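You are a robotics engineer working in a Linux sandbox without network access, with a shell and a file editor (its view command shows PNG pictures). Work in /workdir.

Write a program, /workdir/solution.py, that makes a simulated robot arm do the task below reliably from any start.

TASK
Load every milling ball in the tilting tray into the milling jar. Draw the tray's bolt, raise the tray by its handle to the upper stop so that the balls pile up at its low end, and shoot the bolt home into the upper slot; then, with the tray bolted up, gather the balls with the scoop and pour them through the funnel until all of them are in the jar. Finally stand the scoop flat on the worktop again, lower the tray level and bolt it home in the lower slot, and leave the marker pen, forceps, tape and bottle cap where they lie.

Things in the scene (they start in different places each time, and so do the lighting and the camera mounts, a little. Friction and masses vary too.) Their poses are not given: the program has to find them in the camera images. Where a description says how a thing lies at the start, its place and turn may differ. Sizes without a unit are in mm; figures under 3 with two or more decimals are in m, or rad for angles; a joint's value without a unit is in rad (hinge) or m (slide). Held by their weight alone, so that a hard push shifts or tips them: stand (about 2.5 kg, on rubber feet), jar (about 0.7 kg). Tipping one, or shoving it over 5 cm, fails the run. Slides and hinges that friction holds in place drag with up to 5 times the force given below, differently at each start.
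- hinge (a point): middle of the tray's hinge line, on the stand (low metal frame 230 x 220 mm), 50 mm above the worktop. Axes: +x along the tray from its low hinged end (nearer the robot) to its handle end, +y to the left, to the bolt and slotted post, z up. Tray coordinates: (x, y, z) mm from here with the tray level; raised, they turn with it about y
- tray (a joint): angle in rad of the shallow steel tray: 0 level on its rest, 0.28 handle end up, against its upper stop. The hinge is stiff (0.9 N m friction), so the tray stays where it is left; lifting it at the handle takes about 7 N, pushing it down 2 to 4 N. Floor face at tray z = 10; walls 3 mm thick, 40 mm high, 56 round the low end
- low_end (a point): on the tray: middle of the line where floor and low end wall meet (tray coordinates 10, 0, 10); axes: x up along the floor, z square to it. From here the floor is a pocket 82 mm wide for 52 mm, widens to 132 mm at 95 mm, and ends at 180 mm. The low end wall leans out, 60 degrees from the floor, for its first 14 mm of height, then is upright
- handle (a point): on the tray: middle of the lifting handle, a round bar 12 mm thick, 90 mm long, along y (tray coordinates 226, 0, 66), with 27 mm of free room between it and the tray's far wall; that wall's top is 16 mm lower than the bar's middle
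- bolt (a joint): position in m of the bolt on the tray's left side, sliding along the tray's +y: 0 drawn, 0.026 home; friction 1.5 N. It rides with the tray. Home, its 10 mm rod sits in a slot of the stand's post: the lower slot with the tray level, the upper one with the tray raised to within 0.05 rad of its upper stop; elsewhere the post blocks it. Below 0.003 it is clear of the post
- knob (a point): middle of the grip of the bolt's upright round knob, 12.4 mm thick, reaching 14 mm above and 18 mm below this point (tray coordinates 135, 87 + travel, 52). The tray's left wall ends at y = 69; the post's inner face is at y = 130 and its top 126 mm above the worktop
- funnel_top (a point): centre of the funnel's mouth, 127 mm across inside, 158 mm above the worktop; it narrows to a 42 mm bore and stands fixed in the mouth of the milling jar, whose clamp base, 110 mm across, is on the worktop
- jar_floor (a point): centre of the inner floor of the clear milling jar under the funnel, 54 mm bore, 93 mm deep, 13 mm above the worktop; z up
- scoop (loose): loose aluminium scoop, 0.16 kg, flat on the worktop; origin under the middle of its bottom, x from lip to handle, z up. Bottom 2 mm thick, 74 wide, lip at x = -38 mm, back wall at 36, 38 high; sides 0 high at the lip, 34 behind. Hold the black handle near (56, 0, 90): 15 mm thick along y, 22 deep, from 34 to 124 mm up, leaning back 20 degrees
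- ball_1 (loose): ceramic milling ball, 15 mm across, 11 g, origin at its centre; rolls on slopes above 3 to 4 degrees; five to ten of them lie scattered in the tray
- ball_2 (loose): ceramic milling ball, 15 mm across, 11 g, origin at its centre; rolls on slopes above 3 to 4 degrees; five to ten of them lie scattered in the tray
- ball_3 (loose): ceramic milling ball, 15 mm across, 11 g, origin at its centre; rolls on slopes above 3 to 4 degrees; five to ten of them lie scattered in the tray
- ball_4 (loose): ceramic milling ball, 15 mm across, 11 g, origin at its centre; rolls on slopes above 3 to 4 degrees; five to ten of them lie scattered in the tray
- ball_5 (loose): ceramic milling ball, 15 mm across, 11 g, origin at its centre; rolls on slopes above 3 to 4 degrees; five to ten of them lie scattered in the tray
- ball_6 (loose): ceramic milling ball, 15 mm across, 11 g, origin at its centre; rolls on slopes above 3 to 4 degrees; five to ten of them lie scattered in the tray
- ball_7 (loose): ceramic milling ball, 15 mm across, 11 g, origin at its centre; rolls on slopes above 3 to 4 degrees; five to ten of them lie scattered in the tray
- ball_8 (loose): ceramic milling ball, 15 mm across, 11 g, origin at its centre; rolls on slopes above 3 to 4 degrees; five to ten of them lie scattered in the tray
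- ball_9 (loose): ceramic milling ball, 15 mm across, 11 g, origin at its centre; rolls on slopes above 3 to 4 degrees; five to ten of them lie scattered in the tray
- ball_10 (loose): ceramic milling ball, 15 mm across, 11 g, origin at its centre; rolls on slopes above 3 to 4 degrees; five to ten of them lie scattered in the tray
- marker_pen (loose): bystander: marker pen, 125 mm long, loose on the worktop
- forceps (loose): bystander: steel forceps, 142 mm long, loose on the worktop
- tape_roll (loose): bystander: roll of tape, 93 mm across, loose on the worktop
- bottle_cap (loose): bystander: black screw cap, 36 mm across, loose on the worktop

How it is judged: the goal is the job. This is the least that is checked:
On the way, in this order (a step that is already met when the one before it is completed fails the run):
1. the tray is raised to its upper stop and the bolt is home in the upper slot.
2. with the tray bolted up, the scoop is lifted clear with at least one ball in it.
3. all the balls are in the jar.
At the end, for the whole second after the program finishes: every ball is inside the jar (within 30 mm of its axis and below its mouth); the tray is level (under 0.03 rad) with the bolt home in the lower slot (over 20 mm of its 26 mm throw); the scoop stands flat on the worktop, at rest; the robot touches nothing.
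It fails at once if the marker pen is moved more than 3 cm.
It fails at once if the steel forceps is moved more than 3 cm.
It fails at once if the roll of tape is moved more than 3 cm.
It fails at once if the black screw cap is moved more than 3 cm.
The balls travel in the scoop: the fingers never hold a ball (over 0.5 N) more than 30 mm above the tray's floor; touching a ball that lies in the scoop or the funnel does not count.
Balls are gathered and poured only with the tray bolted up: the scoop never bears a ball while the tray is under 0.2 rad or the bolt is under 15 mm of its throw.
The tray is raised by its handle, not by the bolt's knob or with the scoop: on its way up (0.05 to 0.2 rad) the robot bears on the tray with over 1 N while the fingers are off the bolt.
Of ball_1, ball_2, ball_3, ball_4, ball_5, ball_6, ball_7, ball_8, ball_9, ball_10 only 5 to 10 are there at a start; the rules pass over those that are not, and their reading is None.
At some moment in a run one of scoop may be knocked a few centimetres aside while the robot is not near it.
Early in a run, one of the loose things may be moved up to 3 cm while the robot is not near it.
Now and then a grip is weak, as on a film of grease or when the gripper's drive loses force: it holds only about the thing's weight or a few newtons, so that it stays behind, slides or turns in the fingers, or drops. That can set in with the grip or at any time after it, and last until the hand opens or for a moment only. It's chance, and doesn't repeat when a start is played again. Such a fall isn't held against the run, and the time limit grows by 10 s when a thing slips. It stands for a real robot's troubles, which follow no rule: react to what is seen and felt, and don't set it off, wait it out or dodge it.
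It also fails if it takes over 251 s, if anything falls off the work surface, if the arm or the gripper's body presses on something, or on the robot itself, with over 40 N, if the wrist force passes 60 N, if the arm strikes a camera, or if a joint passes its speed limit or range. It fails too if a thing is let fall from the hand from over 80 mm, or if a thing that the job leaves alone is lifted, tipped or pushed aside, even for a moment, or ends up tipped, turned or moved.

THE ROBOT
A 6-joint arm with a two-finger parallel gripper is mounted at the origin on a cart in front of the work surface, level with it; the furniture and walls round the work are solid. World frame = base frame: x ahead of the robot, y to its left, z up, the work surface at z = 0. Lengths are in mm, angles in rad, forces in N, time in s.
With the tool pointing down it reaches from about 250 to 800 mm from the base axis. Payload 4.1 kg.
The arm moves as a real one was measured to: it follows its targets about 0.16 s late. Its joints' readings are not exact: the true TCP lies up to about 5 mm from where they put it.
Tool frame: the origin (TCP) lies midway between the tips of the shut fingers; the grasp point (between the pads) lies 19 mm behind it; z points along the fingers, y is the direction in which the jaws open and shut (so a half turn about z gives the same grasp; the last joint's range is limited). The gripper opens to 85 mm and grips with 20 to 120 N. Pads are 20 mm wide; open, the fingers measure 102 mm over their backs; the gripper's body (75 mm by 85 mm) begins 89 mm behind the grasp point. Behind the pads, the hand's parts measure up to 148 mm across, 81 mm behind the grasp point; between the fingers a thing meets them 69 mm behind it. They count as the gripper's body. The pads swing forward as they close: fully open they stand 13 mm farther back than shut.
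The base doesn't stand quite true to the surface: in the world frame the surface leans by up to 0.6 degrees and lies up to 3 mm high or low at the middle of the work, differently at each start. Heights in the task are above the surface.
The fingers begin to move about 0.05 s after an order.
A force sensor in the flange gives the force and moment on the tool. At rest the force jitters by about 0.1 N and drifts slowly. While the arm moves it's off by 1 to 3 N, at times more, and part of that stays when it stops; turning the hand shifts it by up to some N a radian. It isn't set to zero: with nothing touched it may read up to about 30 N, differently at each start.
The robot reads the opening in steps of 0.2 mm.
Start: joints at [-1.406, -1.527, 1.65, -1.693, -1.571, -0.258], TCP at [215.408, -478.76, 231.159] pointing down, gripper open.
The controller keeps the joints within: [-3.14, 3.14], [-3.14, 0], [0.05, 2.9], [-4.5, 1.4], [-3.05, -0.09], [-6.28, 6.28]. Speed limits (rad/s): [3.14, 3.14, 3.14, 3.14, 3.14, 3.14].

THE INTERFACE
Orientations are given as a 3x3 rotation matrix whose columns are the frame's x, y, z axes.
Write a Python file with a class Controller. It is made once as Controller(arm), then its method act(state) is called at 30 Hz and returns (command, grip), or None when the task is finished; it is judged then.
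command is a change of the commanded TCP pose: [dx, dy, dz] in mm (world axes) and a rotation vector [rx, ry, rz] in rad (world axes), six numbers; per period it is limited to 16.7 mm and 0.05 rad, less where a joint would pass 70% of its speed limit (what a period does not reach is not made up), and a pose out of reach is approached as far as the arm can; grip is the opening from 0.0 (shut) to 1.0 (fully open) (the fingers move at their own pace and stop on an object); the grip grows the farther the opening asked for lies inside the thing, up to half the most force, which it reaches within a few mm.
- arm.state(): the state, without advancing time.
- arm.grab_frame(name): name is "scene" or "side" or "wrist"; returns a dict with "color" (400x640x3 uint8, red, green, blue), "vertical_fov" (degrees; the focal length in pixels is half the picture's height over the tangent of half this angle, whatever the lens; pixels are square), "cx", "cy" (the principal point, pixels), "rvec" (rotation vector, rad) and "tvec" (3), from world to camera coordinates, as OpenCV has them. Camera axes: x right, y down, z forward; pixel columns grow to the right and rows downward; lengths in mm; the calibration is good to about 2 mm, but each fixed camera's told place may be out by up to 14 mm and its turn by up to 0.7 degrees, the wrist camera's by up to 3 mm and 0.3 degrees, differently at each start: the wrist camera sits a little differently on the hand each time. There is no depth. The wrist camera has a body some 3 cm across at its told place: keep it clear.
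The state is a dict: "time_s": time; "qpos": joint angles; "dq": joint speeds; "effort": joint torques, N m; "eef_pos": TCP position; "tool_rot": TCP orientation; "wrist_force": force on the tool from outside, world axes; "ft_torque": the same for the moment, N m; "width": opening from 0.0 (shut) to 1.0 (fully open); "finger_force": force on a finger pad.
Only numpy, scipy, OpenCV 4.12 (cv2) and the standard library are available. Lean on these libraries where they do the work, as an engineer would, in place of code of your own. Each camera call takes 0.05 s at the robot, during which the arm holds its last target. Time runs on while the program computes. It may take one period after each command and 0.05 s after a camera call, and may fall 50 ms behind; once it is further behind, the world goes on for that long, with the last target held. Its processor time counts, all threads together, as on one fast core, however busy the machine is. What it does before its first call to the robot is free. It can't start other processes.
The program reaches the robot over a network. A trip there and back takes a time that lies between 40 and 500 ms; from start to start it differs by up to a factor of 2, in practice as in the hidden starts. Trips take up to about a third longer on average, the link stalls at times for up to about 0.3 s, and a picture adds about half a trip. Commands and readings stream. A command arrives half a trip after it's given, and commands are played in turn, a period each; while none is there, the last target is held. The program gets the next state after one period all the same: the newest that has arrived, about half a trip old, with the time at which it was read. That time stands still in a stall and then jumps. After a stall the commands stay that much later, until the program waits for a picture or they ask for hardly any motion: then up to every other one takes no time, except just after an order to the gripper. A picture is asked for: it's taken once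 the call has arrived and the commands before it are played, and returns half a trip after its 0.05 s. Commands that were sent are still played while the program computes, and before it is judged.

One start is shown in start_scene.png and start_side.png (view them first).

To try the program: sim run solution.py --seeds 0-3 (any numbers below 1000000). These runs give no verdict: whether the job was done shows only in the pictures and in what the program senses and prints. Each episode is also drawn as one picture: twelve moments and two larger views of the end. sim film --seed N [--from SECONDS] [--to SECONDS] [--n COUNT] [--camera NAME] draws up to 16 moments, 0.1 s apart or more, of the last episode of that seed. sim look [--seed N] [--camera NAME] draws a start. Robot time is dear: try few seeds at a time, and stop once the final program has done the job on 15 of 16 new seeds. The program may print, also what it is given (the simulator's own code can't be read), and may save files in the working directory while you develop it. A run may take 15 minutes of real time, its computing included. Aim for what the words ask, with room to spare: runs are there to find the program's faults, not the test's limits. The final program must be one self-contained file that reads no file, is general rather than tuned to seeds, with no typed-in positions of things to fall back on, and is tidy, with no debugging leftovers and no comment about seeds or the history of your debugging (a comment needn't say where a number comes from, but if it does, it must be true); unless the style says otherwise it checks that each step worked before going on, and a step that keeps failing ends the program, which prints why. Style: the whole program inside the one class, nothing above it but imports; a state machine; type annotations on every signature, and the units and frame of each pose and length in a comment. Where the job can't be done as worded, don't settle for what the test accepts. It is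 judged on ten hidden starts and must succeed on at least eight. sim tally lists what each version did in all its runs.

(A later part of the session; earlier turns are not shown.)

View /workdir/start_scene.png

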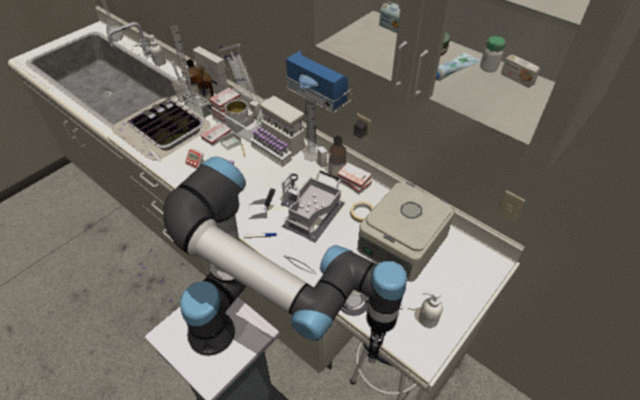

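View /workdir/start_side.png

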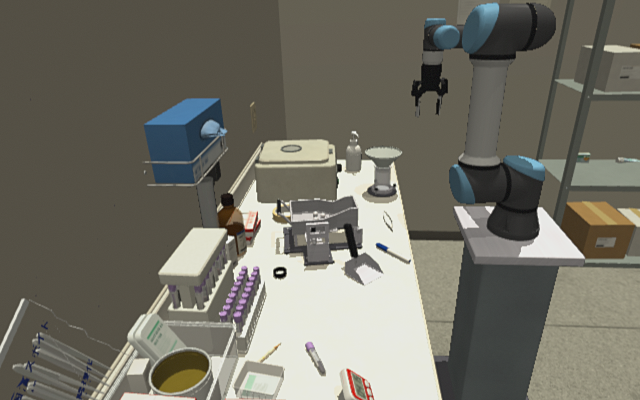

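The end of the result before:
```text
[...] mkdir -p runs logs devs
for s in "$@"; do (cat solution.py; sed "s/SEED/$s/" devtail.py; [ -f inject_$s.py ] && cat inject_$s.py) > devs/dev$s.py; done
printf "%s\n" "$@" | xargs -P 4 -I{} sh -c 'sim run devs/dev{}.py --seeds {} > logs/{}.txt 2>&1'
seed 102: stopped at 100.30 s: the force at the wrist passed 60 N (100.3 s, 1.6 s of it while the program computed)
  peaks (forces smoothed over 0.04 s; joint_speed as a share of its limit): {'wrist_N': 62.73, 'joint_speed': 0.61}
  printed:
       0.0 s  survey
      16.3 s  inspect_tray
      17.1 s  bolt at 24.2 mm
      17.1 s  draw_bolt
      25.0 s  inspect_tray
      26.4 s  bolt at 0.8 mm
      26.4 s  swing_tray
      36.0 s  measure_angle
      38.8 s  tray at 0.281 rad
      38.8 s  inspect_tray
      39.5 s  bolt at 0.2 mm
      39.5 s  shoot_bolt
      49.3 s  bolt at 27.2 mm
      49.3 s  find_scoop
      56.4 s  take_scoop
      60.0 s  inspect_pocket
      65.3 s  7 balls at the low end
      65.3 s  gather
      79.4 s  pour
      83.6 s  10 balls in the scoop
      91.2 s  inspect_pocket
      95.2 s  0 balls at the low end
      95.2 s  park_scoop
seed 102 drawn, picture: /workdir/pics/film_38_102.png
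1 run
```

View /workdir/pics/film_38_102.png

```bash
cd /workdir && ls -t pics | head -20; sim tally | tail -30; cat lib.py | head -60; cat devtail.py; ls runs
```

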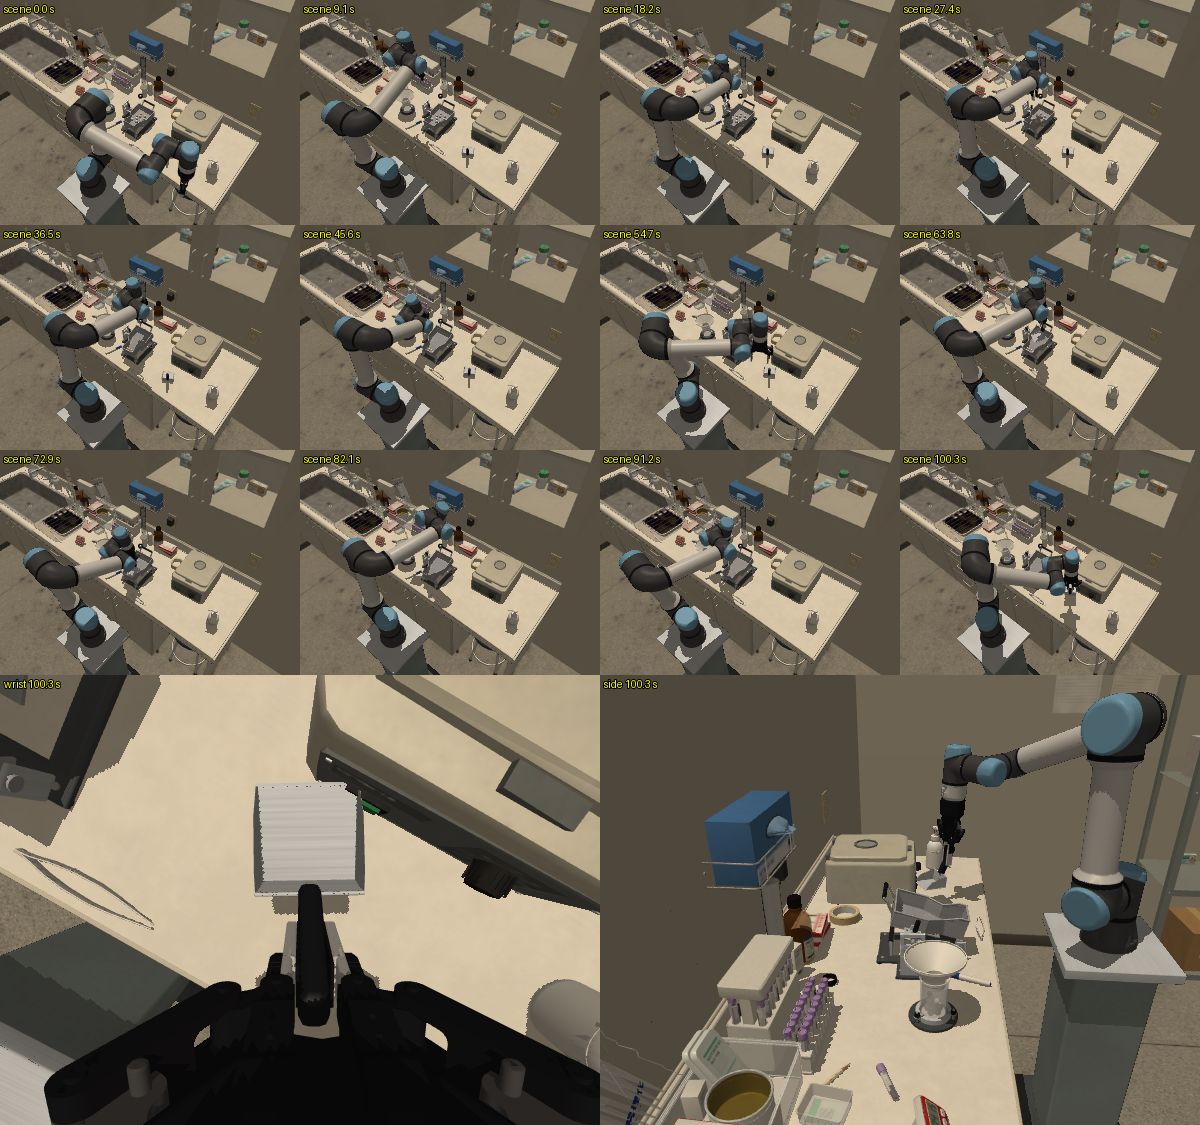

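```text
part_1_102.png
part_0_102.png
film_36_104.png
film_37_103.png
film_35_101.png
film_38_102.png
film_33_14.png
film_32_12.png
film_34_9.png
film_31_5.png
film_27_7.png
film_30_6.png
film_28_4.png
film_29_5.png
film_23_1.png
film_25_8.png
film_24_3.png
film_26_2.png
film_22_20.png
film_21_11.png
versions 1-9: 23 runs
version 10, devs/dev8.py: 1 runs, on seeds 8; peak wrist force 16 N, highest fall 87 mm, largest shift of a thing to be left alone 0 mm
version 11, devs/dev3.py: 1 runs, on seeds 3; peak wrist force 20 N, highest fall 98 mm, largest shift of a thing to be left alone 0 mm
version 12, devs/dev1.py: 1 runs, on seeds 1; peak wrist force 20 N, highest fall 92 mm, largest shift of a thing to be left alone 0 mm
version 13, devs/dev5.py: 1 runs, on seeds 5; peak wrist force 22 N, highest fall 94 mm, largest shift of a thing to be left alone 0 mm
version 14, devs/dev4.py: 1 runs, on seeds 4; peak wrist force 26 N, highest fall 98 mm, largest shift of a thing to be left alone 0 mm
version 15, devs/dev6.py: 1 runs, on seeds 6; peak wrist force 32 N, highest fall 69 mm, largest shift of a thing to be left alone 0 mm
version 16, devs/dev7.py: 1 runs, on seeds 7; peak wrist force 21 N, highest fall 120 mm, largest shift of a thing to be left alone 0 mm
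version 17, devs/dev5.py: 1 runs, on seeds 5; peak wrist force 18 N, highest fall 92 mm, largest shift of a thing to be left alone 0 mm
version 18, devs/dev9.py: 1 runs, on seeds 9; peak wrist force 13 N, highest fall 108 mm, largest shift of a thing to be left alone 0 mm
version 19, devs/dev12.py: 1 runs, on seeds 12; peak wrist force 29 N, highest fall 123 mm, largest shift of a thing to be left alone 0 mm
version 20, devs/dev14.py: 1 runs, on seeds 14; peak wrist force 18 N, highest fall 91 mm, largest shift of a thing to be left alone 0 mm
version 21, solution.py as it stands: 4 runs, on seeds 101-104; peak wrist force 63 N, highest fall 114 mm, largest shift of a thing to be left alone 0 mm
import pickle,numpy as np,cv2,importlib
from solution import Controller
np.set_printoptions(precision=2,suppress=True,linewidth=170)
def load(s):
    f=open(f'runs/s{s}.pkl','rb');o={'view':[],'log':[],'say':[]}
    try:
        while 1: k,x=pickle.load(f);o[k].append(x)
    except Exception: pass
    o['log']=np.array(o['log']);return o
class Arm:
    def __init__(s,r): s.r=r
    def state(s): return s.r['state']
    def grab_frame(s,n): return s.r['frame']
def ctl(r):
    c=Controller(Arm(r))
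    for k in ('tray','stand','held','scoop','funnel','mount','hand_in_camera','bolt'): setattr(c,k,r.get(k))
    return c,c._look()
def tile(ims,n,fn='m.png'):
    ims=list(ims)
    while len(ims)%n: ims.append(ims[0]*0)
    cv2.imwrite(fn,np.vstack([np.hstack(ims[i:i+n]) for i in range(0,len(ims),n)]))
def draw(c,v,items,k=2):
    im=cv2.resize(v['colour'][...,::-1].astype('uint8'),None,fx=k,fy=k,interpolation=cv2.INTER_CUBIC)
    for n,T in items:
        m=c.models[n]
        for u in c._project(v,T,m['marks'][:,:3]): cv2.circle(im,tuple(np.clip((u+.5)*k-.5,-9999,9999).round().astype(int)),1,(0,0,255),-1)
        if 'black' in m: cv2.polylines(im,[cv2.convexHull(((c._project(v,T,m['black'])+.5)*k-.5).round().astype(np.int32))],True,(0,255,0))
    return im
def plot(o,t0,t1,fn='m.png'):
    L=o['log'];L=L[(L[:,0]>=t0)&(L[:,0]<=t1)];W=1600;ims=[]
    for name,Y in (('F',L[:,7:10]-L[0,7:10]),('M',L[:,10:13]-L[0,10:13]),('w,ff,cmd',L[:,13:16]),('pos',L[:,1:4]-L[0,1:4])):
        im=np.full((280,W,3),255,np.uint8);lo,hi=Y.min()-1e-3,Y.max()+1e-3
        X=(L[:,0]-t0)/(t1-t0)*W
        for t in range(int(t0),int(t1)+1,1 if t1-t0<45 else 5): x=int((t-t0)/(t1-t0)*W);cv2.line(im,(x,0),(x,280),(225,)*3);cv2.putText(im,str(t),(x,278),0,.35,(0,0,0))
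        for y in np.linspace(lo,hi,6): yy=int(265-(y-lo)/(hi-lo)*255);cv2.line(im,(0,yy),(W,yy),(225,)*3);cv2.putText(im,f'{y:.2f}',(0,yy),0,.4,(0,0,0))
        for y,col in zip(Y.T,((0,0,255),(0,160,0),(255,0,0))): cv2.polylines(im,[np.c_[X,265-(y-lo)/(hi-lo)*255].astype(np.int32)],False,col)
        cv2.putText(im,name,(60,20),0,.6,(0,0,0));ims.append(im)
    tile(ims,1,fn)
def named(o):
    out=[]
    for r in o['view']:
        t=r['state']['time_s'];n=[x for tt,x in o['say'] if tt<t and ' ' not in x]
        out.append((n[-1],r))
    return out


import pickle, os, time, traceback
np.set_printoptions(precision=2, suppress=True, linewidth=170)
Base = Controller
class Rec:
    def __init__(s, arm): s.arm = arm; s.last = None
    def state(s): return s.arm.state()
    def grab_frame(s, n): s.last = s.arm.grab_frame(n); return s.last
class Controller(Base):
    def __init__(s, arm):
        s.V = []; s.log = []; s.txt = []; s.nsave = 0; s.id = "sSEED"; s.nl = 0
        s.f = open(f"runs/{s.id}.pkl", "wb")
        super().__init__(Rec(arm))
    def dump(s, kind, x): pickle.dump((kind, x), s.f); s.f.flush()
    def _say(s, t): super()._say(t); s.dump('say', (s.state['time_s'], t))
    def _look(s):
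        v = super()._look()
        s.dump('view', dict(frame=s.arm.last, state=s.state, target=s.target, **{k: getattr(s, k) for k in ('tray','stand','held','scoop','funnel','mount','hand_in_camera','bolt')}))
        return v
    def act(s, st):
        try: r = super().act(st)
        except Exception: traceback.print_exc(); r = None
        s.dump('log', np.r_[st['time_s'], st['eef_pos'], s.target[:3, 3], st['wrist_force'], st['ft_torque'], st['width'] * 85, st['finger_force'], s.opening])
        return r
    def _see_held(s, v):
        r = super()._see_held(v); s._say(f"DBG held {s.held[:3,3]} {np.degrees(s._angles(s.held))} ff {s.state['finger_force']:.0f}"); return r
    def _touch(s, *a):
        r = yield from super()._touch(*a); s._say(f"DBG felt {a[1]}:{r if r is None else round(r,1)}"); return r
    def _find(s, *a):
        r = super()._find(*a); s._say(f"DBG {a[0]} {r[0][:3,3]} {np.degrees(s._angles(r[0]))} {r[1]:.2f}"); return r
s1.pkl
s10.pkl
s11.pkl
s12.pkl
s13.pkl
s14.pkl
s15.pkl
s2.pkl
s20.pkl
s3.pkl
s4.pkl
s5.pkl
s6.pkl
s7.pkl
s8.pkl
s9.pkl
```

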